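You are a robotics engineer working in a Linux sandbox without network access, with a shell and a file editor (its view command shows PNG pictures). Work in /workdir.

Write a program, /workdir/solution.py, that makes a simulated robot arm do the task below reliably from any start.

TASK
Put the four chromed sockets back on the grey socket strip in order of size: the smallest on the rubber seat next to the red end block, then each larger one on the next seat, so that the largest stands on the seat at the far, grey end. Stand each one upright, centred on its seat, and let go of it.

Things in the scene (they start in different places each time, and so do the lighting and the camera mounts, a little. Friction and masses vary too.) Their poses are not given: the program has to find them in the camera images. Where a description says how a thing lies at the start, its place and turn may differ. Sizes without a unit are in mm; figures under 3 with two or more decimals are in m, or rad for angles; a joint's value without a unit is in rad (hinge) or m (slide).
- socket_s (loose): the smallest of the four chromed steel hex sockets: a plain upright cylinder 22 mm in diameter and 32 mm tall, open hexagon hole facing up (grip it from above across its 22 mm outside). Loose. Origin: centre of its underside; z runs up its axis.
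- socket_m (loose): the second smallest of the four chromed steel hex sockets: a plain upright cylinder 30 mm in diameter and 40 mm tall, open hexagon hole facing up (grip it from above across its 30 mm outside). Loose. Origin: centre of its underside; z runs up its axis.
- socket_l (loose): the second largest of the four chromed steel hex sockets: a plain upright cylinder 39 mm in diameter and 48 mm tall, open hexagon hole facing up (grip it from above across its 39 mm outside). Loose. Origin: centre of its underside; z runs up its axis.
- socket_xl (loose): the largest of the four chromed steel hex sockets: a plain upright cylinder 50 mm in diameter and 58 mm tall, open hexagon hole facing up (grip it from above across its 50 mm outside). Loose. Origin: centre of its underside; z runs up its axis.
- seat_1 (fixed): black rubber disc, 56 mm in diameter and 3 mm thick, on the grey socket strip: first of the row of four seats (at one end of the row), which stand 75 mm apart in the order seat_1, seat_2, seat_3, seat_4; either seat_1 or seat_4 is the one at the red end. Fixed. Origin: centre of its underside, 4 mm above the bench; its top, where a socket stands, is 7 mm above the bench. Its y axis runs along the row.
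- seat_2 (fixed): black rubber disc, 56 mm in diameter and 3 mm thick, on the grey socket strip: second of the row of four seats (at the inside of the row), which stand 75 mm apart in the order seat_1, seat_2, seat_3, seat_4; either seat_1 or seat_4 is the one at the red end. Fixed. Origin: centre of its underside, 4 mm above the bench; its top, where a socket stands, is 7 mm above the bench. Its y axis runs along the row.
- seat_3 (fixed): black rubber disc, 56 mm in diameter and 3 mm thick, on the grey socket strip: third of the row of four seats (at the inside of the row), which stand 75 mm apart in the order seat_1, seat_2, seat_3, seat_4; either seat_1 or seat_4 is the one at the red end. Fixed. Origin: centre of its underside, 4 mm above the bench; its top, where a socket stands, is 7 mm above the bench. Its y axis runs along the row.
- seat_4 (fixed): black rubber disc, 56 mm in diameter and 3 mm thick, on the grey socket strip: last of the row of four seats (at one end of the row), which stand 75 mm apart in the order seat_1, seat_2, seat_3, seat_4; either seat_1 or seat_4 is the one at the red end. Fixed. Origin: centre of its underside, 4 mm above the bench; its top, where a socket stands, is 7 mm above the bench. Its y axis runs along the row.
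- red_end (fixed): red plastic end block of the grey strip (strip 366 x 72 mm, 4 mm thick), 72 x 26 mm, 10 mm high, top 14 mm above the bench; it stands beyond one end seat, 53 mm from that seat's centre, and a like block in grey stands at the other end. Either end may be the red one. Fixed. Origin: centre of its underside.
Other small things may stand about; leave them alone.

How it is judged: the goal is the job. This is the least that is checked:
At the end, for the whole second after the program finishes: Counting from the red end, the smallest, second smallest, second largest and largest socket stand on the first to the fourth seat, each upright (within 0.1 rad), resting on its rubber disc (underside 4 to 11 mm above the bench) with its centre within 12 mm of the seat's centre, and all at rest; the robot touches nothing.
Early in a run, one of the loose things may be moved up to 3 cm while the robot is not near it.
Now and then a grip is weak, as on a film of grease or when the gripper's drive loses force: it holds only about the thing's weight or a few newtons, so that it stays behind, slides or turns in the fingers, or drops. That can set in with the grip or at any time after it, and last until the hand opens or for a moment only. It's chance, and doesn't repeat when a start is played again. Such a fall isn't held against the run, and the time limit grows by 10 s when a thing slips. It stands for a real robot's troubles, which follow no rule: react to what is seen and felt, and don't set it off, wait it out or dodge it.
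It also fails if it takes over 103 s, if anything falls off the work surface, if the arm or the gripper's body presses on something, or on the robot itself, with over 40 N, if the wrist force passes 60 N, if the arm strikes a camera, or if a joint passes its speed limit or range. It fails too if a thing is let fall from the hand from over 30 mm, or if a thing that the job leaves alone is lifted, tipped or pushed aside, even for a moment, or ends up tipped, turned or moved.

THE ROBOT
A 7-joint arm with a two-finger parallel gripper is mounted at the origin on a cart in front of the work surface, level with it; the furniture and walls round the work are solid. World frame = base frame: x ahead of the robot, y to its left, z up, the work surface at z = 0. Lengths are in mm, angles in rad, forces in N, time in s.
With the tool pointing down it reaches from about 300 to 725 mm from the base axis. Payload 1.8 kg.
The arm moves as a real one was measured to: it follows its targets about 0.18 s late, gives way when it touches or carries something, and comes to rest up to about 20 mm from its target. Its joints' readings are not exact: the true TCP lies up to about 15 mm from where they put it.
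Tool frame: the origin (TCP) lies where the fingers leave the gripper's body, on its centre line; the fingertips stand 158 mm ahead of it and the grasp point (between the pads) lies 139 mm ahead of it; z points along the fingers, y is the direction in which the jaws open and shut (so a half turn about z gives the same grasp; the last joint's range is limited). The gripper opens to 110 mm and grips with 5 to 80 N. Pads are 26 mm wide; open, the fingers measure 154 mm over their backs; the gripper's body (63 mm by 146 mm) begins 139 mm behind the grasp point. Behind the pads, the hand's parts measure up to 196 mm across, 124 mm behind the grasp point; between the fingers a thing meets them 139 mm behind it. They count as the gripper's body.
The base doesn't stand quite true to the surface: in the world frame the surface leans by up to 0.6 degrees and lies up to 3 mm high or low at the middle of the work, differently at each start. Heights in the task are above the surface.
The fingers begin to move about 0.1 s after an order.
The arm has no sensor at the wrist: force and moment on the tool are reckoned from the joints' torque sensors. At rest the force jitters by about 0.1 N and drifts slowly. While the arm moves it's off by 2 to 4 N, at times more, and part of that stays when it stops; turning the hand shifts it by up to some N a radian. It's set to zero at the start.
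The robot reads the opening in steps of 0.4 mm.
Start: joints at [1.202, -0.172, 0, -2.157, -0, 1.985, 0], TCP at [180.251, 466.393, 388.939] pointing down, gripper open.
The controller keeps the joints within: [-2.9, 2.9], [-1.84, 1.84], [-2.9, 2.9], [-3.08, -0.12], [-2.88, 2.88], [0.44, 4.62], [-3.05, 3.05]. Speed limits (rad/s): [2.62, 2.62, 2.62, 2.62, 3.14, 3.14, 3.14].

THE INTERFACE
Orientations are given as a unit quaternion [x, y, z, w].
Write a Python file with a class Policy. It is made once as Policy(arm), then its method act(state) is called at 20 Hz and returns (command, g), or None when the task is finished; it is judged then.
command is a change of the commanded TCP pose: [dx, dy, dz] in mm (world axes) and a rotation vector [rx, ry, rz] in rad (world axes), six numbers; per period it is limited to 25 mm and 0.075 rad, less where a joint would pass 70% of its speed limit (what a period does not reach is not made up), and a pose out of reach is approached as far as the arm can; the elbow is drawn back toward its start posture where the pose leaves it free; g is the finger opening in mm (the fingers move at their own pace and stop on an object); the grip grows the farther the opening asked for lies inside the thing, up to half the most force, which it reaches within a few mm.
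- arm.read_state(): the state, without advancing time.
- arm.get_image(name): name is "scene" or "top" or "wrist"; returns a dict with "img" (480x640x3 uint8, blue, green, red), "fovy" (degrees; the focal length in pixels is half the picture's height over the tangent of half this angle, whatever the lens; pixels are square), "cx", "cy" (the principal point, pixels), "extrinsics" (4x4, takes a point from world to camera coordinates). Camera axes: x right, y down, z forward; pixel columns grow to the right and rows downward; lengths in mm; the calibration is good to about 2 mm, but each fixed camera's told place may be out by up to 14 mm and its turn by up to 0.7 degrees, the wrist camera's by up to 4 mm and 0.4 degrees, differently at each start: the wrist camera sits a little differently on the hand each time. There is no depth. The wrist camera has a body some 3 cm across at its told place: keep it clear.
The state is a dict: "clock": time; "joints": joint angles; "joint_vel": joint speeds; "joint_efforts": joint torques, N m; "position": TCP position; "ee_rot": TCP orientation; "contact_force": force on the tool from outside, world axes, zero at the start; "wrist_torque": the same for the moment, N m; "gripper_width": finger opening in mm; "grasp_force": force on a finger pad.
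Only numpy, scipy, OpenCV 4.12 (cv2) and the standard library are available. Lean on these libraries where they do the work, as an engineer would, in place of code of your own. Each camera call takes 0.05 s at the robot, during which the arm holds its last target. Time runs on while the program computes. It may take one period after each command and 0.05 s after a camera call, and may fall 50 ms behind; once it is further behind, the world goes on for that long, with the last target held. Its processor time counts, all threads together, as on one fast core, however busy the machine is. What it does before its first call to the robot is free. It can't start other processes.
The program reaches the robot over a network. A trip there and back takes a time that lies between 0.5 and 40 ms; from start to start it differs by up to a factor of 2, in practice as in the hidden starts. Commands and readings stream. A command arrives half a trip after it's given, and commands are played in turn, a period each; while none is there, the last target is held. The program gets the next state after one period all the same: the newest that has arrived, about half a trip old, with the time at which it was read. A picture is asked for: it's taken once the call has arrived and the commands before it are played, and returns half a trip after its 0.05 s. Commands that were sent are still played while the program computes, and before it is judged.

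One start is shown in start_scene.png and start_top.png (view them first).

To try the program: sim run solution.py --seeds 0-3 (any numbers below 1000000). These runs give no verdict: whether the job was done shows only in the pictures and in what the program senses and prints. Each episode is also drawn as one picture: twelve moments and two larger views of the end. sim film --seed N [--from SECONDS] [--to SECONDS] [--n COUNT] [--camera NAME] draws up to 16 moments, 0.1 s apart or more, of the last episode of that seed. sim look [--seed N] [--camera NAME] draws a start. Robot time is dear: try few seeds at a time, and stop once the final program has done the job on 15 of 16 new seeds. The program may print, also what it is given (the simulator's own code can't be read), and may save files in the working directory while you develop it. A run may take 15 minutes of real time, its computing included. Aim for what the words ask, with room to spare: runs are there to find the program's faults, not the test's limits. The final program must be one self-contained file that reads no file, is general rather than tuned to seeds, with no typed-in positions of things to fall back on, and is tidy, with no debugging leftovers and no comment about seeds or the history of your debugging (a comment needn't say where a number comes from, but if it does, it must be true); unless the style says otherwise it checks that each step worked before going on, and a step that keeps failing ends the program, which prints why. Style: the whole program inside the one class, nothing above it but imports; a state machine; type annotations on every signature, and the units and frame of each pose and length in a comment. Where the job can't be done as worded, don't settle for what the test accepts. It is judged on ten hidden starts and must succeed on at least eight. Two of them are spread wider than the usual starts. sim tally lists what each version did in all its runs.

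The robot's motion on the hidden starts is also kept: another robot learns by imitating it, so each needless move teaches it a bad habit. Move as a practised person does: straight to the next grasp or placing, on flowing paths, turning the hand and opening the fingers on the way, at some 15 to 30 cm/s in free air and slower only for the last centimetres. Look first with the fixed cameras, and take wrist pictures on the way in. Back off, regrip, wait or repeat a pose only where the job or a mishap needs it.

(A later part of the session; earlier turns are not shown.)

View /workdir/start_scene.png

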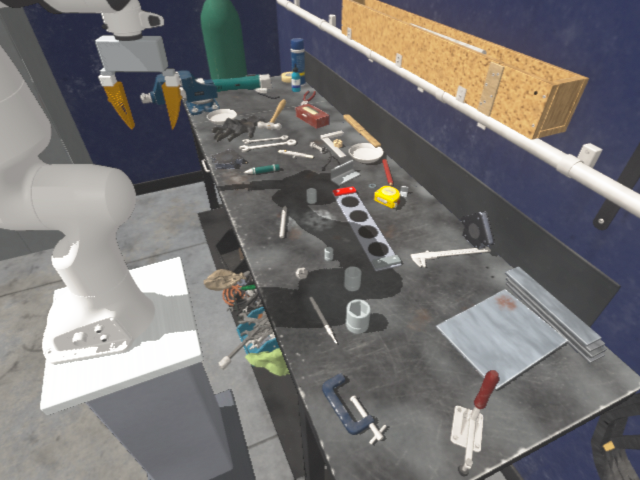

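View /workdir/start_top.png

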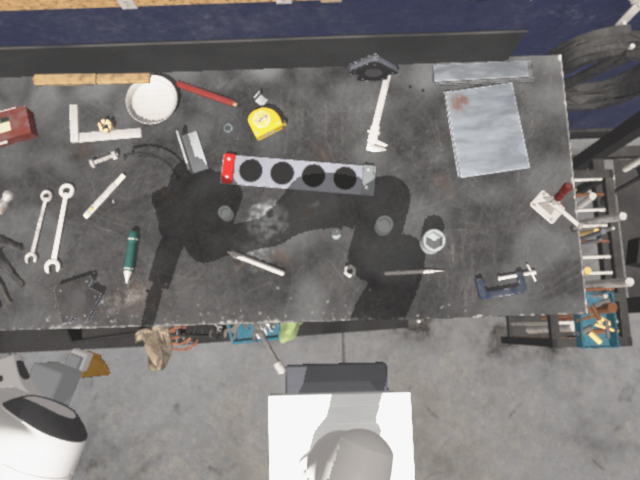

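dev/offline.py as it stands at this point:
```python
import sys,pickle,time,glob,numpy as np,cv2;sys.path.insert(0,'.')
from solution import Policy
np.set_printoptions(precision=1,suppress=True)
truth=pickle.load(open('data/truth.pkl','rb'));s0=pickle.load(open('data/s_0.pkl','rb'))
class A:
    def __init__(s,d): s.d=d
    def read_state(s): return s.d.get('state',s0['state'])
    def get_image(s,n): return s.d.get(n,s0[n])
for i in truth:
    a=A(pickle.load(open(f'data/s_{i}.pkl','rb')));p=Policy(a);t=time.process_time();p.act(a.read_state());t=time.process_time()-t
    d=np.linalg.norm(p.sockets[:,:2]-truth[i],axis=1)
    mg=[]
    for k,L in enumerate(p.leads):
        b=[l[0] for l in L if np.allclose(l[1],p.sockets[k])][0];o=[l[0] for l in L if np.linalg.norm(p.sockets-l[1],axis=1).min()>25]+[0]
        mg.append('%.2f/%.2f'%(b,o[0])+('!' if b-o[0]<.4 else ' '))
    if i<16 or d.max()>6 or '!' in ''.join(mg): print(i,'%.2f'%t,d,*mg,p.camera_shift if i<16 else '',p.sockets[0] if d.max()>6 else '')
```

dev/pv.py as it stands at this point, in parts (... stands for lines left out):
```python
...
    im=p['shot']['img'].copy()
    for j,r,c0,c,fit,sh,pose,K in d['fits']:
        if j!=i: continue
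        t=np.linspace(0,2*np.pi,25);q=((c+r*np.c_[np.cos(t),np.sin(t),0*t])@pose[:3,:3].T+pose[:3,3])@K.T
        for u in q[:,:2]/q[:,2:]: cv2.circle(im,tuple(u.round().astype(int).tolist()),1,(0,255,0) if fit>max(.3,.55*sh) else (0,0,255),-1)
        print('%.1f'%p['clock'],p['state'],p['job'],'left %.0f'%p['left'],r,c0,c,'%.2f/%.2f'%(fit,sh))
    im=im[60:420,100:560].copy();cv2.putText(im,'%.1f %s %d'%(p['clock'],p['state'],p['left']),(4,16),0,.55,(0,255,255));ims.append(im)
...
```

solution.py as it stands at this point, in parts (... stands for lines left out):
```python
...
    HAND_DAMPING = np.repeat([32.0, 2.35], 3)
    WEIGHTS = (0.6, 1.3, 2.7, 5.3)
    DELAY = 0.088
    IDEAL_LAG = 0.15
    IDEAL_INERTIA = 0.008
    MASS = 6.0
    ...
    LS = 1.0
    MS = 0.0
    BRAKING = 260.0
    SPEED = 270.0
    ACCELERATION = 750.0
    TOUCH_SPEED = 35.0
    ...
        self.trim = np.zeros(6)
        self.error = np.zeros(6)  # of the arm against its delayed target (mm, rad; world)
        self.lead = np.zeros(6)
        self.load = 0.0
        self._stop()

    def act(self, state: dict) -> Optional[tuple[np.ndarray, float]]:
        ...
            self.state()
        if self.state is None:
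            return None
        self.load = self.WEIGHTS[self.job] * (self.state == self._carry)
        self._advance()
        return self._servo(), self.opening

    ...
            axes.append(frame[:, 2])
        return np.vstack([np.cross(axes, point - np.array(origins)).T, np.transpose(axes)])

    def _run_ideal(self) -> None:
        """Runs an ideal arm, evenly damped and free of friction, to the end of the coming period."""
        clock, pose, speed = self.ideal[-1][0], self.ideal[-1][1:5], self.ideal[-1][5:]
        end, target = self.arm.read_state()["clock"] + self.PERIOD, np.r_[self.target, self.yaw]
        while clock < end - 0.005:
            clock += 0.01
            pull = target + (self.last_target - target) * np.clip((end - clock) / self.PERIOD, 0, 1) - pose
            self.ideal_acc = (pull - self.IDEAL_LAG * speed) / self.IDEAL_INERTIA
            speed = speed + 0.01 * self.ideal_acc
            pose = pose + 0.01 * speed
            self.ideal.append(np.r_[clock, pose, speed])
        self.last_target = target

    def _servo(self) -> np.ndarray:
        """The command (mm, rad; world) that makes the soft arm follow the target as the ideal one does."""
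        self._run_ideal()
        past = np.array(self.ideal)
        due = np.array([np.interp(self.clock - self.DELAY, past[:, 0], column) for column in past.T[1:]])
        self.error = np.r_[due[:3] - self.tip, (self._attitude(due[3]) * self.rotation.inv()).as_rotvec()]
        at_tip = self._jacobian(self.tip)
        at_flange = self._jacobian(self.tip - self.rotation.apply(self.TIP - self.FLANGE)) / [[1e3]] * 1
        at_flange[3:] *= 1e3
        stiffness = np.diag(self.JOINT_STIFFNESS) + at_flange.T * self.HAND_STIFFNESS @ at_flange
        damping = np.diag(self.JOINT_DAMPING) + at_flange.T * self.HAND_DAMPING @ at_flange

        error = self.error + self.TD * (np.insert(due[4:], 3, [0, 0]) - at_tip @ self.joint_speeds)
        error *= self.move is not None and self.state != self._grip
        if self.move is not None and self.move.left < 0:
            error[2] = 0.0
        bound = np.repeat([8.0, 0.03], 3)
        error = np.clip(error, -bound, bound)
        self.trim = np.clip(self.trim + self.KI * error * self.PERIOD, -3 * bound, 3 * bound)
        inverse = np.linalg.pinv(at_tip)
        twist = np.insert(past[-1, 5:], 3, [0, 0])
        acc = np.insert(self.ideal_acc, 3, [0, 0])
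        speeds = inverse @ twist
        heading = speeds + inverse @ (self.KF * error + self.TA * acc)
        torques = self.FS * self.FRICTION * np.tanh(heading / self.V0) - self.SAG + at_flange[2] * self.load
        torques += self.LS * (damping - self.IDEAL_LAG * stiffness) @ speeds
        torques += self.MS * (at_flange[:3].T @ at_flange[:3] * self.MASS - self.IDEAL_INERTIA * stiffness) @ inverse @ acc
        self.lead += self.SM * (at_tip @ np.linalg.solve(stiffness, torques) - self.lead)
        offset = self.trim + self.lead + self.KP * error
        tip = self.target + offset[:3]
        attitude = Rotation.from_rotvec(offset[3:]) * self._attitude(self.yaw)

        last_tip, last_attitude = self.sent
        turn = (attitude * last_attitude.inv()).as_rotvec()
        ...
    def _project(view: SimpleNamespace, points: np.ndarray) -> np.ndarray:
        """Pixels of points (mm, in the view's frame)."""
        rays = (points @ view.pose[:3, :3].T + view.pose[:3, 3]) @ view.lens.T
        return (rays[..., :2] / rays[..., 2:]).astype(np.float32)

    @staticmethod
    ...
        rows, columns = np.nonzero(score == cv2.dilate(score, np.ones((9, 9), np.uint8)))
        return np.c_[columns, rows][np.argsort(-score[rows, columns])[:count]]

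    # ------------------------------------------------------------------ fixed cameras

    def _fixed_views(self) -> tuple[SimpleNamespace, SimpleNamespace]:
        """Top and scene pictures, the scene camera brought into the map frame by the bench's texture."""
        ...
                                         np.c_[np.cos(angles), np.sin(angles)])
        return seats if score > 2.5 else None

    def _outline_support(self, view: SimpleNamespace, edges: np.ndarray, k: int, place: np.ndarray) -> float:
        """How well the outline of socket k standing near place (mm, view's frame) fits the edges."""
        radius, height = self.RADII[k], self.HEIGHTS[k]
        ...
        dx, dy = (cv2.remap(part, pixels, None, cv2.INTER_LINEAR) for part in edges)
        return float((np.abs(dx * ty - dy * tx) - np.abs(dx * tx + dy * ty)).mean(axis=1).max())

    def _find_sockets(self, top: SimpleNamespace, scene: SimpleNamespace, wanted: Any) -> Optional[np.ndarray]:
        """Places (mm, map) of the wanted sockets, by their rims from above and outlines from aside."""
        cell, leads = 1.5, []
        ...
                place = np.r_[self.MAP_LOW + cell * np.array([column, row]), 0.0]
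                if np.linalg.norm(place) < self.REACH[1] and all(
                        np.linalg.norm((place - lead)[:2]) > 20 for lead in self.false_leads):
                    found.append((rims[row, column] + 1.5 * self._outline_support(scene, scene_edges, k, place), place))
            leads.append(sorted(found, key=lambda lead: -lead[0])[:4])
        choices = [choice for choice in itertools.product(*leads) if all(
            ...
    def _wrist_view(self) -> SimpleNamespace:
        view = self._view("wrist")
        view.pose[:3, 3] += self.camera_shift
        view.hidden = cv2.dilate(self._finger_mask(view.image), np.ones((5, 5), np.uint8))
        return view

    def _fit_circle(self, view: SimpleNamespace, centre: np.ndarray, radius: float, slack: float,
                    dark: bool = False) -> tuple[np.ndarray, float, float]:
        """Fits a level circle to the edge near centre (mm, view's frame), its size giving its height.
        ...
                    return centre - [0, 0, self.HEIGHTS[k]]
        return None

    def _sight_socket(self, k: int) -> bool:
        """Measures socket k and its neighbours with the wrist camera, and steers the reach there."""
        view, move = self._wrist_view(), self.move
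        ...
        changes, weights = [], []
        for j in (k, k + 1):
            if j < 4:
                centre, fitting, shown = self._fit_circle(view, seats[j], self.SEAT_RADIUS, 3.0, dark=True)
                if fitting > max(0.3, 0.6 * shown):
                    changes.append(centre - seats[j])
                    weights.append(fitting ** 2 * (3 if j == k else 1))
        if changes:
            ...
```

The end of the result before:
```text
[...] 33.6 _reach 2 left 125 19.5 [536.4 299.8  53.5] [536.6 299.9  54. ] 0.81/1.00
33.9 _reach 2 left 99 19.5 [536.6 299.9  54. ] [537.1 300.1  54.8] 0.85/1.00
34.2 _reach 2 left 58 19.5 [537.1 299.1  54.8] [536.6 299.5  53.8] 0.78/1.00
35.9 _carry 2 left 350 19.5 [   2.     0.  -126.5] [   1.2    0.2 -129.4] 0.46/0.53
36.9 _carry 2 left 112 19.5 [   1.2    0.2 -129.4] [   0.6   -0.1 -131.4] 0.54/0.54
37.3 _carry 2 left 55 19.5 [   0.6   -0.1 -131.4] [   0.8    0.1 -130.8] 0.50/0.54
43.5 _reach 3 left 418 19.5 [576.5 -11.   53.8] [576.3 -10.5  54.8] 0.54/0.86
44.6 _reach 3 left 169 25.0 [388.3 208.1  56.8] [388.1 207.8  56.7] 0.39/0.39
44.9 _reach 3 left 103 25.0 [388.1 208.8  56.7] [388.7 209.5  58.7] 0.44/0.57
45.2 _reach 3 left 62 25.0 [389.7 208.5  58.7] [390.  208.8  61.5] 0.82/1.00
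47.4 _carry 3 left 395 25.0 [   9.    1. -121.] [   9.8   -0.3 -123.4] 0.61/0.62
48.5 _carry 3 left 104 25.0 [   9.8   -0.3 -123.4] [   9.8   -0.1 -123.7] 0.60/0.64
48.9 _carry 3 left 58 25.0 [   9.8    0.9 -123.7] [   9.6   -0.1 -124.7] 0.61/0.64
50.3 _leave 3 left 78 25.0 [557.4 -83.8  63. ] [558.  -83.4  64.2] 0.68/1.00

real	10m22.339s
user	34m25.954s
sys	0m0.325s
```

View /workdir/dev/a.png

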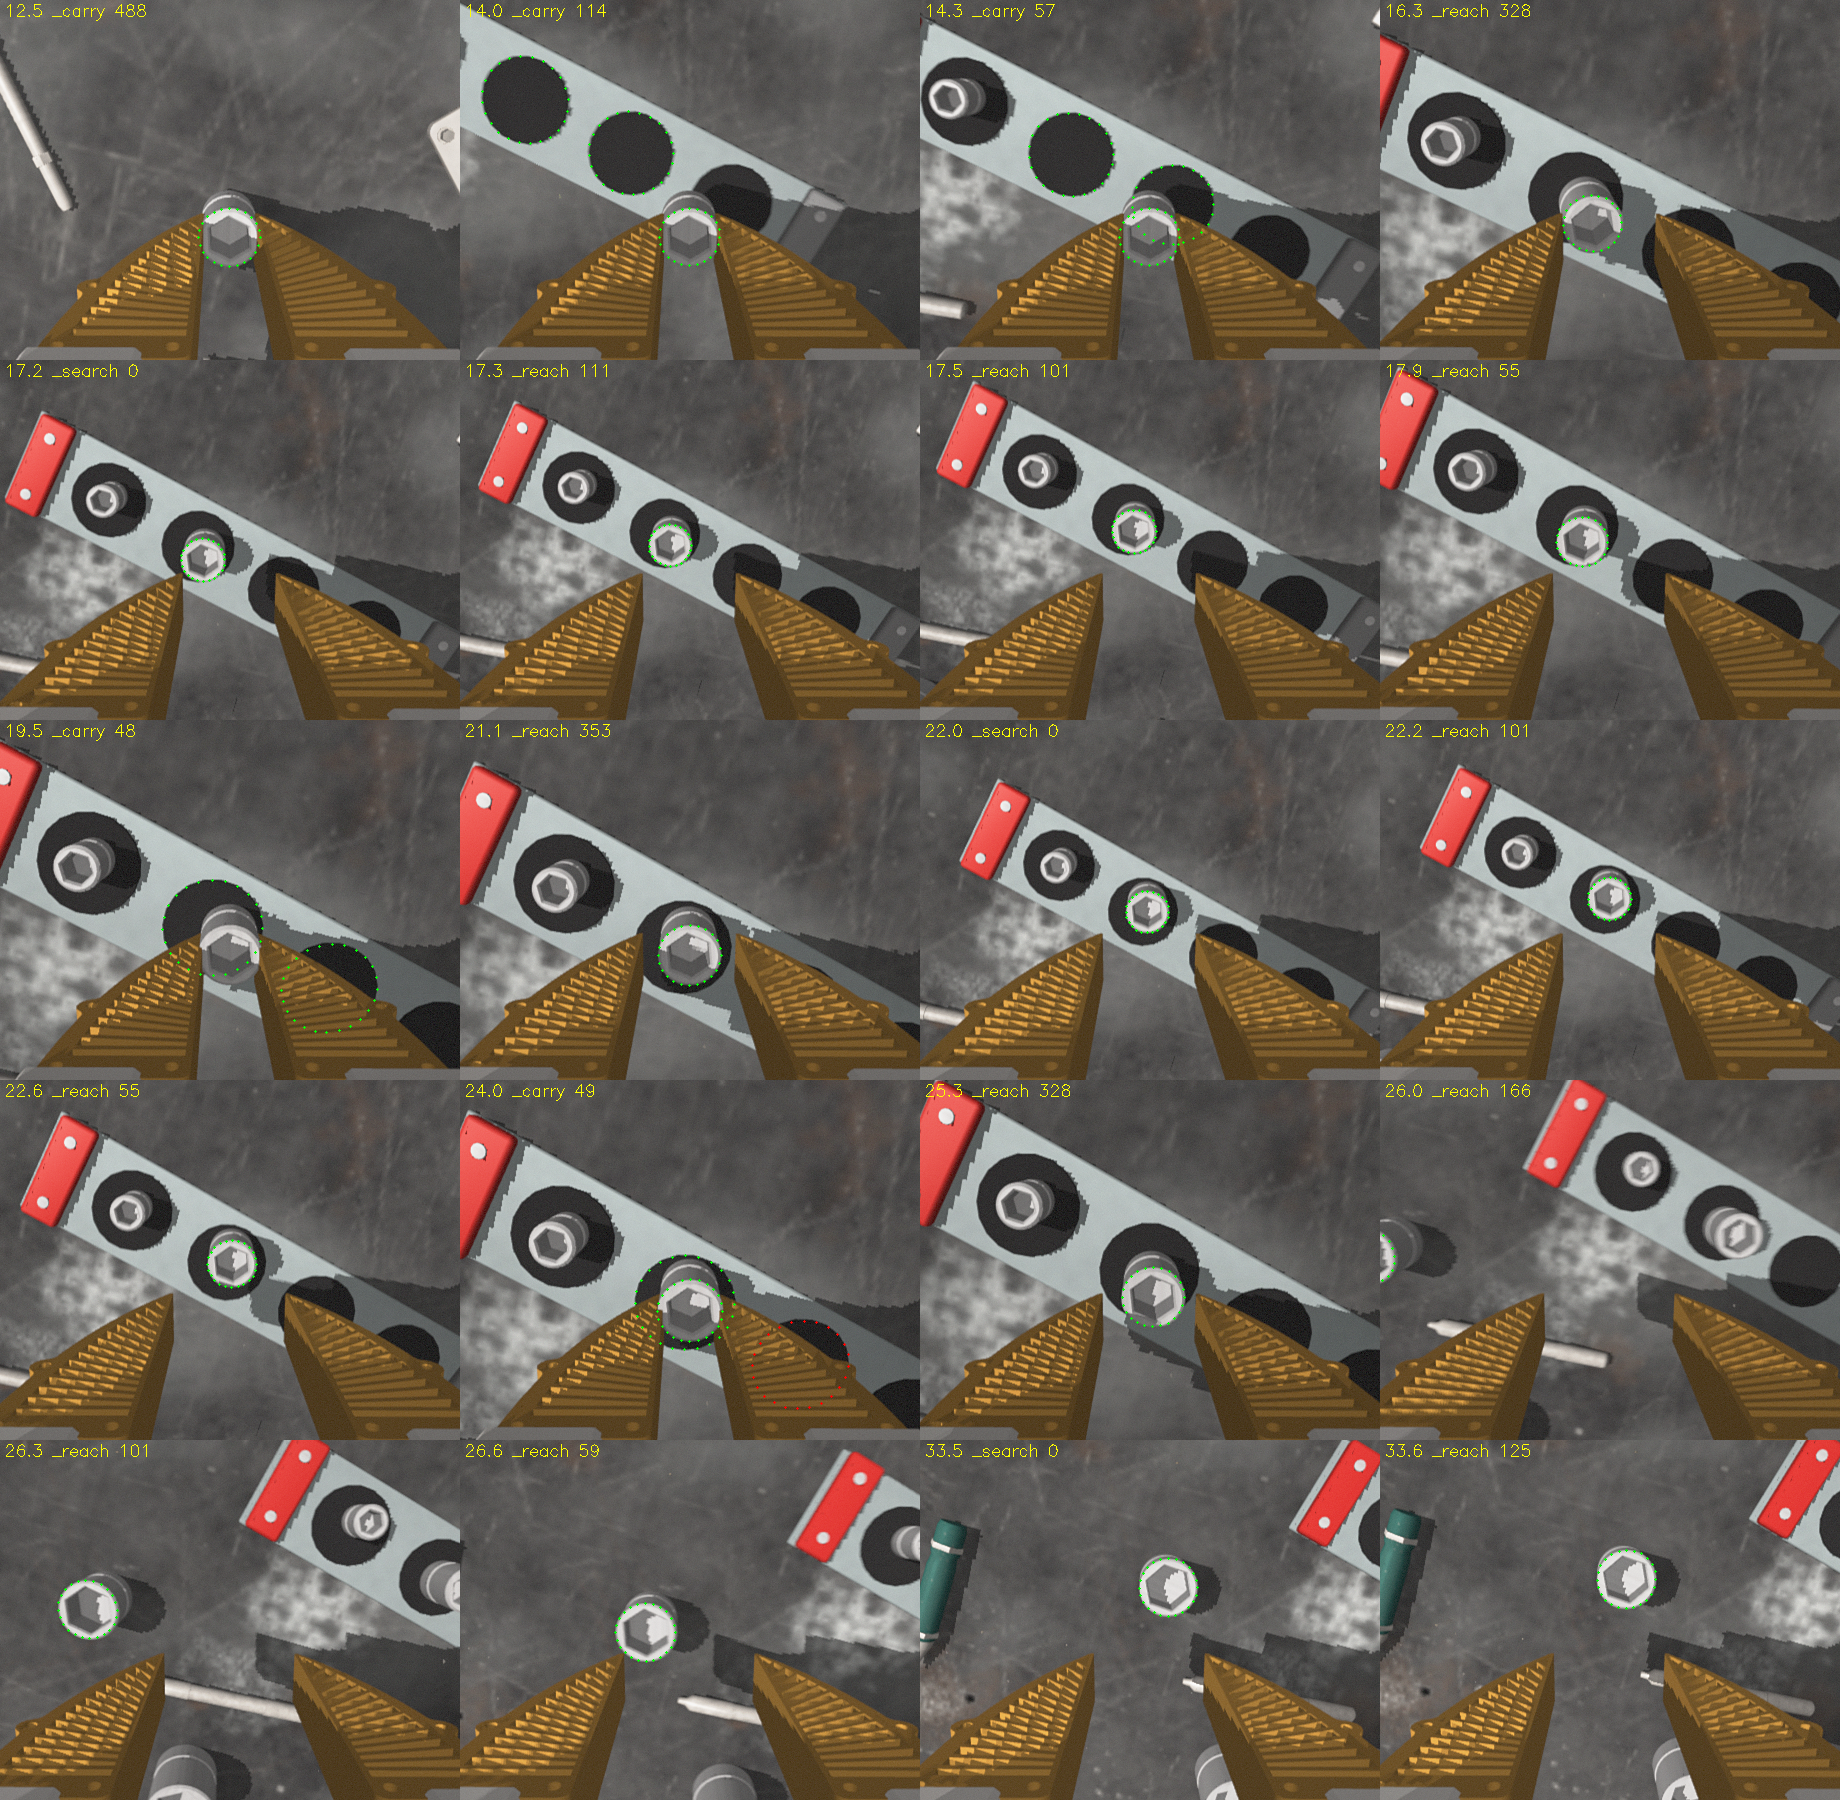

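```bash
cd /workdir; python3 - <<'E'
s=open('solution.py').read()
# ---- controller
a=s.index("    def _run_ideal(self)");b=s.index("        tip = self.target + offset[:3]")
s=s[:a]+'''    def _run_ideal(self) -> None:
        """Runs an ideal arm, evenly damped and free of friction, to the end of the coming period."""
        clock, pose, speed = self.ideal[-1][0], self.ideal[-1][1:5], self.ideal[-1][5:]
        end, target = self.arm.read_state()["clock"] + self.PERIOD, np.r_[self.target, self.yaw]
        while clock < end - 0.005:
            clock += 0.01
            pull = target + (self.last_target - target) * np.clip((end - clock) / self.PERIOD, 0, 1) - pose
            speed = speed + 0.01 * (pull - self.IDEAL_LAG * speed) / self.IDEAL_INERTIA
            pose = pose + 0.01 * speed
            self.ideal.append(np.r_[clock, pose, speed])
        self.last_target = target

    def _servo(self) -> np.ndarray:
        """The command (mm, rad; world) that makes the soft arm follow the target as the ideal one does.

        It leads by as much as friction, load and uneven damping will hold the arm back, and
        gentle feedback takes up the rest.
        """
        self._run_ideal()
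        past = np.array(self.ideal)
        due = np.array([np.interp(self.clock - self.DELAY, past[:, 0], column) for column in past.T[1:]])
        self.error = np.r_[due[:3] - self.tip, (self._attitude(due[3]) * self.rotation.inv()).as_rotvec()]
        at_tip = self._jacobian(self.tip)
        self.velocity = at_tip @ self.joint_speeds
        error = self.error + 0.12 * (np.insert(due[4:], 3, [0, 0]) - self.velocity)  # as it soon will be
        if self.state in (self._grip, self._release):
            error[:] = 0.0
        elif self.move is not None and self.move.left < 0:
            error[2] = 0.0
        bound = np.repeat([8.0, 0.03], 3)
        error = np.clip(error, -bound, bound)
        self.trim = np.clip(self.trim + 0.6 * error * self.PERIOD, -2 * bound, 2 * bound)

        at_flange = self._jacobian(self.tip + self.rotation.apply(self.FLANGE - self.TIP))
        at_flange[:3] /= 1000
        stiffness = np.diag(self.JOINT_STIFFNESS) + at_flange.T * self.HAND_STIFFNESS @ at_flange
        damping = np.diag(self.JOINT_DAMPING) + at_flange.T * self.HAND_DAMPING @ at_flange
        speeds, errors = (np.linalg.pinv(at_tip) @ np.c_[np.insert(past[-1, 5:], 3, [0, 0]), error]).T
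        torques = 0.82 * self.FRICTION * np.tanh((speeds + 5 * errors) / 0.027) - self.SAG
        torques += 0.9 * (damping - self.IDEAL_LAG * stiffness) @ speeds
        if self.state == self._carry:
            torques += at_flange[2] * self.WEIGHTS[self.job]
        self.lead += 0.5 * (at_tip @ np.linalg.solve(stiffness, torques) - self.lead)
        offset = self.trim + self.lead + 0.35 * error
'''+s[b:]
a=s.index("    IDEAL_LAG = ");b=s.index("    SPEED = 270")
s=s[:a]+"    IDEAL_LAG = 0.18\n    IDEAL_INERTIA = 0.009\n    BRAKING = 240.0\n"+s[b:]
s=s.replace("        self.load = self.WEIGHTS[self.job] * (self.state == self._carry)\n","").replace("        self.load = 0.0\n","        self.velocity = np.zeros(6)\n")
# ---- outline
a=s.index("    def _outline_support(");b=s.index("    def _find_sockets(")
s=s[:a]+s[b:]
s=s.replace('''    # ------------------------------------------------------------------ fixed cameras
''','''    def _outline(self, view: SimpleNamespace, place: np.ndarray, radius: float, height: float
                 ) -> tuple[np.ndarray, np.ndarray]:
        """The edges that an upright cylinder at place (mm, view's frame) shows the camera.

        Returns points on them (mm, from place) and their outward normals in the picture.
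        """
        toward, up = self._eye(view) - place, np.array([0.0, 0.0, 1.0])
        half = np.arccos(min(radius / np.linalg.norm(toward[:2]), 0.9))
        turns = np.linspace(-np.pi, np.pi, 48, endpoint=False)
        near = np.abs(turns) < half
        flank = np.arange(4, height - 3, 7.0)
        rim = turns if len(flank) else turns[~near]  # a thin disc shows only its silhouette
        angles = np.arctan2(toward[1], toward[0]) + np.r_[rim, turns[near], np.repeat([-half, half], len(flank))]
        outward = np.c_[np.cos(angles), np.sin(angles), np.zeros(len(angles))]
        points = radius * outward + np.outer(np.r_[np.full(len(rim), height), np.zeros(near.sum()), flank, flank], up)
        tangents = np.cross(up, outward)
        tangents[len(rim) + near.sum():] = up
        here, along, beyond = self._project(view, place + points + np.array([0 * outward, tangents, outward]))
        normals = (along - here)[:, ::-1] * [1, -1]
        normals *= np.sign((normals * (beyond - here)).sum(axis=1, keepdims=True))
        return points, normals / np.maximum(np.linalg.norm(normals, axis=1, keepdims=True), 1e-9)

    def _align_outline(self, view: SimpleNamespace, edges: np.ndarray, k: int, place: np.ndarray,
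                       spread: int) -> tuple[np.ndarray, float]:
        """Slides socket k up to spread (mm) from place (mm, view's frame) to where it best fits the edges."""
        points, normals = self._outline(view, place, self.RADII[k], self.HEIGHTS[k])
        places = place + np.mgrid[-spread:spread + 1, -spread:spread + 1, 0:1].reshape(3, -1).T
        pixels = self._project(view, places[:, None] + points)
        dx, dy = (cv2.remap(part, pixels, None, cv2.INTER_LINEAR) for part in edges)
        nx, ny = normals.T
        support = (np.abs(dx * nx + dy * ny) - np.abs(dx * ny - dy * nx)).mean(axis=1)
        return places[support.argmax()], support.max()

    # ------------------------------------------------------------------ fixed cameras
''')
s=s.replace("1.5 * self._outline_support(scene, scene_edges, k, place), place))","1.5 * self._align_outline(scene, scene_edges, k, place, 4)[1], place))")
a=s.index("    def _fit_circle(");b=s.index("    def _sight_socket(")
s=s[:a]+'''    def _fit_cylinder(self, view: SimpleNamespace, place: np.ndarray, radius: float, height: float,
                      slack: float) -> tuple[np.ndarray, float, float]:
        """Fits an upright cylinder to the edges near place (mm, view's frame); its size gives its height.

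        slack (mm) says how far that height may be out. Returns the place, and the shares of
        the outline that fit and that are in sight.
        """
        points, normals = self._outline(view, place, radius, height)
        level = place[2]
        for span in (4.0, 2.0):  # pixels
            offsets = np.linspace(-span, span, 33)
            pixels = (self._project(view, place + points)[:, None] + offsets[:, None] * normals[:, None]).astype(np.float32)
            shown = ~cv2.remap(view.hidden, pixels, None, cv2.INTER_NEAREST, borderValue=1).any(axis=1)
            grey = cv2.GaussianBlur(cv2.remap(view.grey, pixels, None, cv2.INTER_CUBIC), (9, 1), 0)
            slopes = np.abs(np.gradient(grey, offsets, axis=1))
            steepest = slopes.argmax(axis=1)
            edge = shown & (slopes.max(axis=1) > 0.035 * (grey.mean(axis=1) + 20)) & (steepest % 32 > 0)
            if edge.sum() < 12:
                return place, 0.0, shown.mean()
            found = pixels[edge, steepest[edge]]

            def misfit(guess: np.ndarray) -> np.ndarray:
                gaps = ((self._project(view, guess + points[edge]) - found) * normals[edge]).sum(axis=1)
                return np.r_[gaps, np.full(16, 0.4 * (guess[2] - level) / slack)]

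            fit = least_squares(lambda change: misfit(place + change), np.zeros(3), loss="cauchy", f_scale=0.4,
                                ftol=1e-3, max_nfev=12, diff_step=None, x_scale=1.0)
            place = place + fit.x
        return place, (np.abs(fit.fun[:-16]) < 0.7).sum() / len(points), shown.mean()

    def _locate_socket(self, view: SimpleNamespace, k: int, guess: np.ndarray, spread: float,
                       slack: float) -> Optional[np.ndarray]:
        """The place of socket k (mm, view's frame), if it stands within spread (mm) of guess."""
        cell, radius, z = 1.25, self.RADII[k], guess[2] + self.HEIGHTS[k]
        margin = int(radius / cell) + 3
        low, high = guess[:2] - spread - margin * cell, guess[:2] + spread + margin * cell
        edges = self._edges(self._flatten(view, view.log, low, high, z, cell))
        edges *= self._flatten(view, view.hidden, low, high, z, cell) == 0
        rims = self._ring(edges, radius / cell)[margin:-margin, margin:-margin]
        starts = [np.r_[low + cell * (margin + peak), guess[2]] for peak in self._peaks(rims, 3)]
        leads = sorted((self._align_outline(view, view.edges, k, start, 9) for start in starts), key=lambda lead: -lead[1])
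        for start, support in leads[:2]:
            if support > 0.12:
                place, fitting, shown = self._fit_cylinder(view, start, radius, self.HEIGHTS[k], slack)
                if fitting > max(0.3, 0.5 * shown):
                    return place
        return None

'''+s[b:]
s=s.replace("        return (rays[..., :2] / rays[..., 2:]).astype(np.float32)","        return rays[..., :2] / rays[..., 2:]")
s=s.replace("pixels = self._project(view, places[:, None] + points)","pixels = self._project(view, places[:, None] + points).astype(np.float32)")
s=s.replace('''np.ones((5, 5), np.uint8))
        return view''','''np.ones((3, 3), np.uint8))
        view.edges = self._edges(view.log) * (view.hidden == 0)
        return view''')
s=s.replace("centre, fitting, shown = self._fit_circle(view, seats[j], self.SEAT_RADIUS, 3.0, dark=True)","under = seats[j] - [0, 0, self.SEAT_THICKNESS]\n                place, fitting, shown = self._fit_cylinder(view, under, self.SEAT_RADIUS, self.SEAT_THICKNESS, 3.0)").replace("changes.append(centre - seats[j])","changes.append(place - under)")
s=s.replace(''', diff_step=None, x_scale=1.0)''',')').replace("fit = least_squares(lambda change: misfit(place + change), np.zeros(3),","fit = least_squares(misfit, place,").replace("            place = place + fit.x\n","            place = fit.x\n")
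open('solution.py','w').write(s)
s=open('dev/wrap.py').read()
a=s.index("    def _fit_circle");b=s.index("    def _dump")
s=s[:a]+'''    def _fit_cylinder(s,view,place,radius,height,slack):
        o=super()._fit_cylinder(view,place,radius,height,slack);s._fits.append((len(s._a.pics)-1,(radius,height),place.copy(),*o,view.pose.copy(),view.lens));return o
'''+s[b:]
open('dev/wrap.py','w').write(s)
s=open('dev/pv.py').read()
s=s.replace("q=((c+r*np.c_[np.cos(t),np.sin(t),0*t])@","q=((c+np.vstack([r[0]*np.c_[np.cos(t),np.sin(t),0*t]+[0,0,r[1]],r[0]*np.c_[np.cos(t),np.sin(t),0*t][::2]]))@").replace("max(.3,.55*sh)","max(.3,.5*sh)")
open('dev/pv.py','w').write(s)
E
cat > dev/replay.py <<'E'
import sys,pickle,time,numpy as np,cv2;sys.path.insert(0,'.')
from solution import Policy
np.set_printoptions(precision=1,suppress=True,linewidth=200)
class A:
    def read_state(s): return s.st
    def get_image(s,n): return s.shot
class P(Policy):
    def _fit_cylinder(s,*a):
        o=super()._fit_cylinder(*a);s.f.append('%.2f/%.2f'%o[1:]);return o
    def _align_outline(s,*a):
        o=super()._align_outline(*a);s.f.append('a%.2f'%o[1]);return o
sp=[]
for f in sys.argv[1:]:
    d=pickle.load(open(f,'rb'));a=A();a.st=d['log'][0]['st'];p=P(a);p.camera_shift=d['shift'];p.camera_mount=d['mount'];print(f)
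    for pic in d['pics']:
        if pic['name']!='wrist' or pic['state']=='_survey':continue
        a.shot=pic['shot'];t=time.process_time();v=p._wrist_view();p.f=[];k=pic['job']
        if pic['state']=='_carry':
            p.held=pic['held'].copy();p._sight_held(v,k);o=(pic['held'],p.held);F=p.f;p.f=[]
            r=[p._fit_cylinder(v,s-[0,0,3],p.SEAT_RADIUS,3,50) for s in pic['seats']]
            for x,y in zip(r,r[1:]):
                if x[1]>.85 and y[1]>.85: sp.append(np.linalg.norm(x[0]-y[0]))
            p.f=F+['|']+p.f+[r[k][0][2].round(1)+3]
        else:
            if pic['left']>250 or pic['state']=='_leave': k-=pic['state']!='_leave'
            o=(pic['sockets'][k],p._locate_socket(v,k,pic['sockets'][k],48,50))
        print('%5.1f'%pic['clock'],pic['state'],k,'%3.0f'%pic['left'],*o,*p.f,'%.0fms'%(1e3*(time.process_time()-t)))
print('spacing',np.mean(sp),np.std(sp),len(sp))
E
export OMP_NUM_THREADS=1; python3 dev/replay.py data/id_1.pkl data/id_2.pkl; python3 dev/offline.py | cut -c1-90
```

```text
data/id_1.pkl
  2.3 _reach 0 166 [443.5  11.    0. ] [461.8 -18.5  -4.6] a0.50 a0.13 a0.06 0.63/1.00 19ms
  2.6 _reach 0 101 [459.8 -10.8   6. ] [460.  -19.6  -8.8] a0.26 a0.09 a0.06 0.39/0.56 14ms
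  2.9 _reach 0  59 [459.  -11.9   5.8] [456.1 -17.7  -8.2] a0.37 a0.37 a0.06 0.44/0.84 13ms
  4.7 _carry 0 214 [  0.   0. 139.] [  2.9   0.2 147.6] a0.27 a0.10 a0.10 0.45/0.58 | 0.42/0.46 0.48/0.71 0.00/0.27 0.00/0.00 8.1 20ms
  5.2 _carry 0 111 [  4.6  -0.3 142.8] [  3.4   0.3 145.5] a0.23 a0.26 0.36/0.58 | 0.96/1.00 0.62/1.00 0.69/1.00 0.15/0.69 7.5 27ms
  5.6 _carry 0  55 [  4.6  -0.3 142.8] [  2.7   0.2 148.6] a0.22 a0.21 0.47/0.56 | 0.94/1.00 0.79/0.85 0.48/0.62 0.23/1.00 8.5 24ms
  6.9 _reach 0 336 [643.3  40.7   8.7] [644.1  33.9  10.9] a0.57 a0.12 a0.17 0.65/0.94 11ms
  7.8 _search 0   0 [643.3  40.7   8.7] [644.1  31.3  10.1] a0.55 a0.16 a0.15 0.71/1.00 11ms
  7.9 _reach 0 110 [644.3  31.9  10.7] [644.2  31.4  10.3] a0.56 a0.15 a0.15 0.77/1.00 12ms
  8.1 _reach 0 100 [644.5  31.9  11.7] [644.3  31.7  10.4] a0.55 a0.16 a0.19 0.78/1.00 12ms
  8.4 _reach 0  54 [644.6  32.2  12.3] [644.3  32.5  10.8] a0.51 a0.12 a0.13 0.70/1.00 11ms
  9.9 _carry 0  51 [  0.    0.  138.3] [  0.9  -0.2 139.9] a0.20 a0.22 a0.08 0.31/0.44 | 0.56/0.56 0.00/0.12 0.00/0.65 0.00/0.12 9.9 15ms
 11.6 _reach 0 368 [642.3  41.1   9. ] [648.4  35.3  10.7] a0.53 a0.12 a0.09 0.69/1.00 12ms
 12.5 _search 0   1 [648.2  35.3   9.9] [648.4  32.2   8.7] a0.59 a0.13 a0.15 0.83/1.00 12ms
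 12.6 _reach 0 106 [648.7  32.8  10.8] [648.7  32.3   9.6] a0.61 a0.14 a0.17 0.84/1.00 12ms
 12.8 _reach 0 102 [649.1  33.   12.2] [648.9  32.7  10.3] a0.53 a0.13 a0.17 0.75/1.00 12ms
 13.1 _reach 0  60 [649.3  33.3  12.6] [648.5  33.1   9.5] a0.57 a0.11 a0.13 0.82/1.00 11ms
 14.6 _carry 0  45 [  0.    0.  131.5] [  6.7   0.2 134.3] a0.37 a0.10 0.48/0.56 | 0.60/0.62 0.00/0.08 0.23/0.75 0.00/0.25 8.5 17ms
 15.9 _reach 0 343 [641.9  41.2   8.7] [639.8  41.2  11.8] a0.56 a0.11 a0.16 0.71/0.94 11ms
 16.6 _reach 1 167 [ 507.4 -172.3    1.7] [ 503.7 -176.     2.3] a0.23 a0.06 a0.07 0.31/0.42 12ms
 16.9 _reach 1 102 [ 507.4 -172.3    1.7] [ 504.6 -174.2    3.7] a0.28 a0.06 a0.13 0.35/0.58 10ms
 17.2 _reach 1  60 [ 507.4 -172.3    1.7] [ 500.9 -174.8   -7.1] a0.37 a0.37 a0.08 0.65/1.00 11ms
 21.7 _carry 1 221 [  0.    0.  136.6] [  0.    0.  136.6] a0.10 a0.08 | 0.00/0.00 0.00/0.00 0.19/0.29 0.60/0.71 8.7 15ms
 22.2 _carry 1 106 [  0.    0.  136.6] [  0.    0.  136.6] a0.08 a0.07 | 0.50/0.58 0.94/1.00 0.92/1.00 0.81/1.00 7.2 19ms
 22.5 _carry 1  59 [  0.    0.  136.6] [  0.    0.  136.6] a0.10 a0.09 | 0.98/1.00 1.00/1.00 0.90/1.00 0.85/1.00 7.7 19ms
 24.1 _reach 1 482 [643.2 -34.3   8.1] [630.6 -40.4   5. ] a0.16 a0.49 a0.09 0.68/1.00 10ms
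 25.0 _search 1   1 [631.7 -39.1   8. ] [631.2 -42.3   4.1] a0.52 a0.11 a0.10 0.82/1.00 12ms
 25.2 _search 1  -0 [631.7 -39.1   8. ] [632.2 -41.8   7.9] a0.52 a0.10 a0.10 0.78/1.00 12ms
 25.3 _search 1  -0 [631.7 -39.1   8. ] [631.8 -42.2   5.5] a0.49 a0.09 a0.08 0.73/1.00 12ms
 25.4 _search 1  -0 [631.7 -39.1   8. ] [631.9 -41.9   6.3] a0.47 a0.09 a0.10 0.78/1.00 12ms
data/id_2.pkl
  3.3 _reach 0 168 [ 472. -268.    0.] [ 462.  -287.    -6.3] a0.53 a0.16 a0.07 0.72/1.00 14ms
  3.6 _reach 0 103 [ 463.  -279.8    4.9] [ 461.2 -283.1   -0.1] a0.47 a0.13 a0.22 0.75/1.00 12ms
  3.9 _reach 0  61 [ 462.2 -281.     5. ] [ 459.  -284.1   -7.2] a0.46 a0.14 a0.10 0.62/0.95 12ms
  5.7 _carry 0 466 [  0.   0. 135.] [  1.6   0.3 138.7] a0.21 a0.15 a0.15 0.39/0.51 | 0.00/0.00 0.00/0.00 0.00/0.00 0.00/0.21 11.9 13ms
  7.1 _carry 0 107 [  0.   0. 135.] [ -0.4   0.3 145.4] a0.20 a0.13 a0.13 0.48/0.52 | 0.71/1.00 0.85/1.00 0.52/0.58 0.54/0.60 6.1 25ms
  7.5 _carry 0  52 [  0.4   0.  143.4] [  0.1   0.4 144.1] a0.27 a0.25 a0.26 0.42/0.53 | 0.79/1.00 0.44/0.52 0.46/0.46 0.29/0.81 7.9 23ms
  8.7 _reach 0 632 [612.2 142.5   7.4] [616.7 140.7  12.8] a0.55 a0.59 a0.15 0.87/1.00 12ms
 10.5 _reach 1 162 [ 489.7 -372.5    0.4] [ 483.3 -380.3   -1.8] a0.11 a0.31 a0.08 0.35/0.48 12ms
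 10.9 _reach 1  97 [ 489.7 -372.5    0.4] [ 480.1 -381.5  -12.1] a0.13 a0.05 a0.07 0.32/0.35 13ms
 11.2 _reach 1  56 [ 489.7 -372.5    0.4] [ 481.8 -377.3   -3.9] a0.53 a0.48 a0.08 0.68/1.00 13ms
 12.5 _carry 1 488 [  0.    0.  143.3] [  0.8   0.5 145.8] a0.30 a0.17 0.35/0.59 | 0.00/0.00 0.00/0.00 0.00/0.00 0.00/0.00 7.4 13ms
 14.0 _carry 1 115 [  2.1  -0.2 142.8] [  0.8  -0.  147.4] a0.24 a0.26 0.41/0.62 | 0.67/1.00 0.90/1.00 0.96/1.00 0.44/0.54 4.3 25ms
 14.3 _carry 1  57 [  1.2  -0.  146.2] [  0.6   0.2 147.8] a0.31 a0.32 a0.33 0.41/0.62 | 0.73/1.00 0.85/1.00 0.46/0.50 0.17/0.50 5.8 27ms
 16.3 _reach 1 329 [592.9  69.5   5.5] [590.3  58.9   3.2] a0.29 a0.35 a0.08 0.54/0.91 14ms
 17.2 _search 1   0 [592.   58.9   5. ] [594.8  62.9  11.4] a0.59 a0.08 a0.16 0.75/0.99 14ms
 17.3 _reach 1 111 [593.9  63.    6.9] [594.9  62.4  11.2] a0.62 a0.08 a0.18 0.71/1.00 13ms
 17.5 _reach 1 102 [594.4  62.5   8.3] [594.9  62.4  11.5] a0.66 a0.10 a0.18 0.72/1.00 14ms
 17.9 _reach 1  55 [594.8  62.5  10.1] [595.2  63.6  11.4] a0.60 a0.08 a0.11 0.82/1.00 14ms
 19.5 _carry 1  49 [  0.    0.  134.7] [  6.2  -0.1 134.9] a0.41 a0.17 a0.17 0.43/0.66 | 0.77/1.00 0.56/0.58 0.38/0.38 0.27/0.75 9.3 28ms
 21.1 _reach 1 353 [592.3  69.3   7.4] [604.2  70.   12.1] a0.56 a0.55 a0.07 0.84/1.00 13ms
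 22.0 _search 1   1 [604.1  70.1  12. ] [604.8  67.2  12.6] a0.69 a0.10 a0.06 0.80/1.00 14ms
 22.2 _reach 1 101 [604.7  67.3  12.6] [604.8  67.2  11.7] a0.66 a0.10 a0.06 0.76/1.00 13ms
 22.6 _reach 1  56 [604.9  67.3  12.7] [605.1  68.1  11.9] a0.66 a0.12 a0.09 0.76/1.00 14ms
 24.0 _carry 1  50 [  0.    0.  130.5] [  9.5  -0.1 131.3] a0.42 a0.13 a0.30 0.43/0.70 | 0.90/1.00 0.65/0.65 0.29/0.29 0.46/0.83 7.2 27ms
 25.3 _reach 1 328 [592.3  69.3   7.4] [590.8  68.4   7.1] a0.57 a0.59 a0.08 0.72/1.00 14ms
 26.0 _reach 2 167 [504.4 275.1   0.4] [516.7 301.5   2.6] a0.58 a0.13 a0.05 0.69/1.00 14ms
 26.3 _reach 2 102 [515.4 303.5  -0.9] [516.6 302.9   0.5] a0.60 a0.57 a0.04 0.58/1.00 14ms
 26.6 _reach 2  60 [516.2 303.3  -1.1] [517.  302.5   3.1] a0.60 a0.09 a0.09 0.68/0.99 13ms
 33.5 _search 2   1 [516.8 302.6   2.2] [536.3 299.8   5.5] a0.68 a0.07 a0.06 0.86/1.00 14ms
 33.6 _reach 2 125 [536.4 299.8   5.5] [536.6 299.9   6.1] a0.64 a0.04 a0.10 0.82/1.00 14ms
 33.9 _reach 2  99 [536.6 299.9   6. ] [537.  300.    6.2] a0.69 a0.06 a0.12 0.81/1.00 14ms
 34.2 _reach 2  58 [537.1 300.1   6.8] [536.4 299.3   5.6] a0.64 a0.10 a0.07 0.71/1.00 13ms
 35.9 _carry 2 350 [  0.    0.  126.5] [  2.7   0.2 126.5] a0.38 0.38/0.60 | 0.54/0.56 0.00/0.00 0.00/0.00 0.00/0.00 7.4 16ms
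 36.9 _carry 2 112 [  1.2  -0.2 129.4] [  0.9   0.  130.8] a0.28 a0.28 a0.27 0.38/0.63 | 0.81/1.00 0.69/1.00 0.90/1.00 0.33/1.00 4.4 28ms
 37.3 _carry 2  55 [  0.6   0.1 131.4] [  1.5  -0.1 129.2] a0.33 a0.32 0.37/0.63 | 0.56/1.00 1.00/1.00 0.56/0.62 0.62/0.65 4.9 27ms
 43.5 _reach 2 418 [574.5  -7.    5.8] [577.6  -9.9  11.5] a0.25 a0.18 a0.06 0.49/0.93 14ms
 44.6 _reach 3 169 [386.3 204.1  -1.2] [389.1 207.3   0.5] a0.32 a0.11 a0.06 0.47/0.49 16ms
 44.9 _reach 3 103 [388.1 207.8  -1.3] [389.7 209.    3.7] a0.46 a0.17 a0.05 0.54/0.79 14ms
 45.2 _reach 3  62 [388.7 209.5   0.7] [390.2 208.8   3.8] a0.60 a0.07 a0.03 0.80/1.00 14ms
 47.4 _carry 3 395 [  0.   0. 121.] [ 12.    0.  119.3] a0.36 a0.28 a0.18 0.45/0.80 | 0.00/0.00 0.00/0.00 0.00/0.00 0.00/0.00 5.8 14ms
 48.5 _carry 3 104 [  9.8   0.3 123.4] [  9.7   0.  123.8] a0.36 a0.36 a0.25 0.41/0.78 | 0.44/0.52 0.58/1.00 0.58/1.00 0.90/1.00 4.2 29ms
 48.9 _carry 3  58 [  9.8   0.1 123.7] [  9.8   0.1 123.7] a0.33 a0.30 a0.27 0.37/0.80 0.36/0.80 | 0.27/0.67 0.40/1.00 0.65/1.00 0.60/0.60 5.0 29ms
 50.3 _leave 3  78 [556.4 -79.8   5. ] [558.3 -83.5   7.6] a0.44 a0.21 a0.04 0.67/1.00 15ms
spacing 76.2205435510075 0.3391153301111585 5
0 0.31 [1.1 1.4 1.1 0.7] 1.58/0.78  1.70/0.62  1.79/0.00  1.95/0.64  [0.9 1.1 0.3] 
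1 0.30 [0.7 1.1 0.7 2.2] 1.70/0.79  1.89/0.65  2.18/0.77  1.67/0.63  [-2.7  0.3  0.5] 
2 0.29 [1.1 1.1 1.1 1.1] 1.49/0.80  1.93/0.63  1.90/0.00  1.85/0.57  [1.  0.9 2. ] 
3 0.30 [1.1 0.7 1.1 0.7] 1.39/0.79  1.69/0.00  1.80/0.00  1.95/0.61  [ 0.1 -1.  -0.7] 
4 0.29 [1.1 1.1 0.7 0.7] 0.99/0.91! 2.01/1.02  1.73/0.00  1.96/0.74  [ 0.3 -2.9  2.8] 
5 0.29 [1.4 0.7 1.1 1.1] 1.44/0.00  1.62/0.00  1.90/0.00  1.94/0.62  [ 1.3 -4.5  0.8] 
6 0.28 [1.4 1.4 1.4 1.1] 1.72/0.82  2.03/0.00  1.84/0.00  1.68/0.67  [ 1.3 -0.3 -2.2] 
7 0.28 [1.1 1.1 1.1 0.7] 1.45/0.86  1.68/0.72  1.82/0.80  1.78/0.67  [-0.7 -0.5 -0.3] 
8 0.28 [1.1 0.7 0.7 0.7] 1.61/0.00  1.71/0.00  1.72/0.00  1.98/0.64  [-0.9  0.1 -0.1] 
9 0.28 [1.1 1.4 0.7 1.1] 1.60/0.87  1.67/0.75  1.93/0.68  1.86/0.66  [ 2.  -1.5 -0.8] 
10 0.28 [1.1 1.1 0.7 0.7] 1.57/0.84  1.56/0.00  2.08/0.70  1.85/0.55  [-2.7  0.2  3.2] 
11 0.29 [0.7 1.4 0.7 1.1] 1.79/0.93  1.81/0.78  1.70/0.75  2.11/0.69  [1.9 1.  2.7] 
12 0.28 [1.4 1.1 0.7 0.7] 1.84/1.03  1.57/0.72  1.85/0.76  1.44/0.68  [-0.4 -2.1 -2.3] 
13 0.28 [0.7 0.7 0.7 0.7] 1.66/0.78  1.80/0.00  2.15/0.00  1.84/0.63  [ 2.5 -1.3 -1. ] 
14 0.28 [0.7 1.1 0.7 0.7] 1.93/0.89  1.80/0.00  1.61/0.00  1.80/0.78  [0.8 0.3 0.5] 
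15 0.26 [1.1 1.4 1.1 0.7] 1.23/0.76  2.01/0.00  1.84/0.00  1.77/0.71  [-3.6 -0.8 -2.3] 
99 0.26 [3.5 0.7 0.7 1.1] 1.19/0.82! 1.55/0.00  1.70/0.76  1.95/0.63   
109 0.27 [1.1 0.7 0.7 1.1] 1.04/0.72! 1.68/0.00  2.03/0.00  1.65/0.61   
138 0.26 [0.7 9.9 1.1 1.1] 1.62/0.95  1.74/0.00  1.82/0.74  1.42/0.71   [ 395.5 -278.5    
145 0.25 [ 1.4  1.1  0.7 11.9] 1.94/0.91  1.44/0.00  1.80/0.00  1.73/0.67   [ 398.5 -251.5
158 0.25 [0.7 1.1 0.7 1.1] 1.72/0.78  0.95/0.69! 2.06/0.00  1.68/0.63
```

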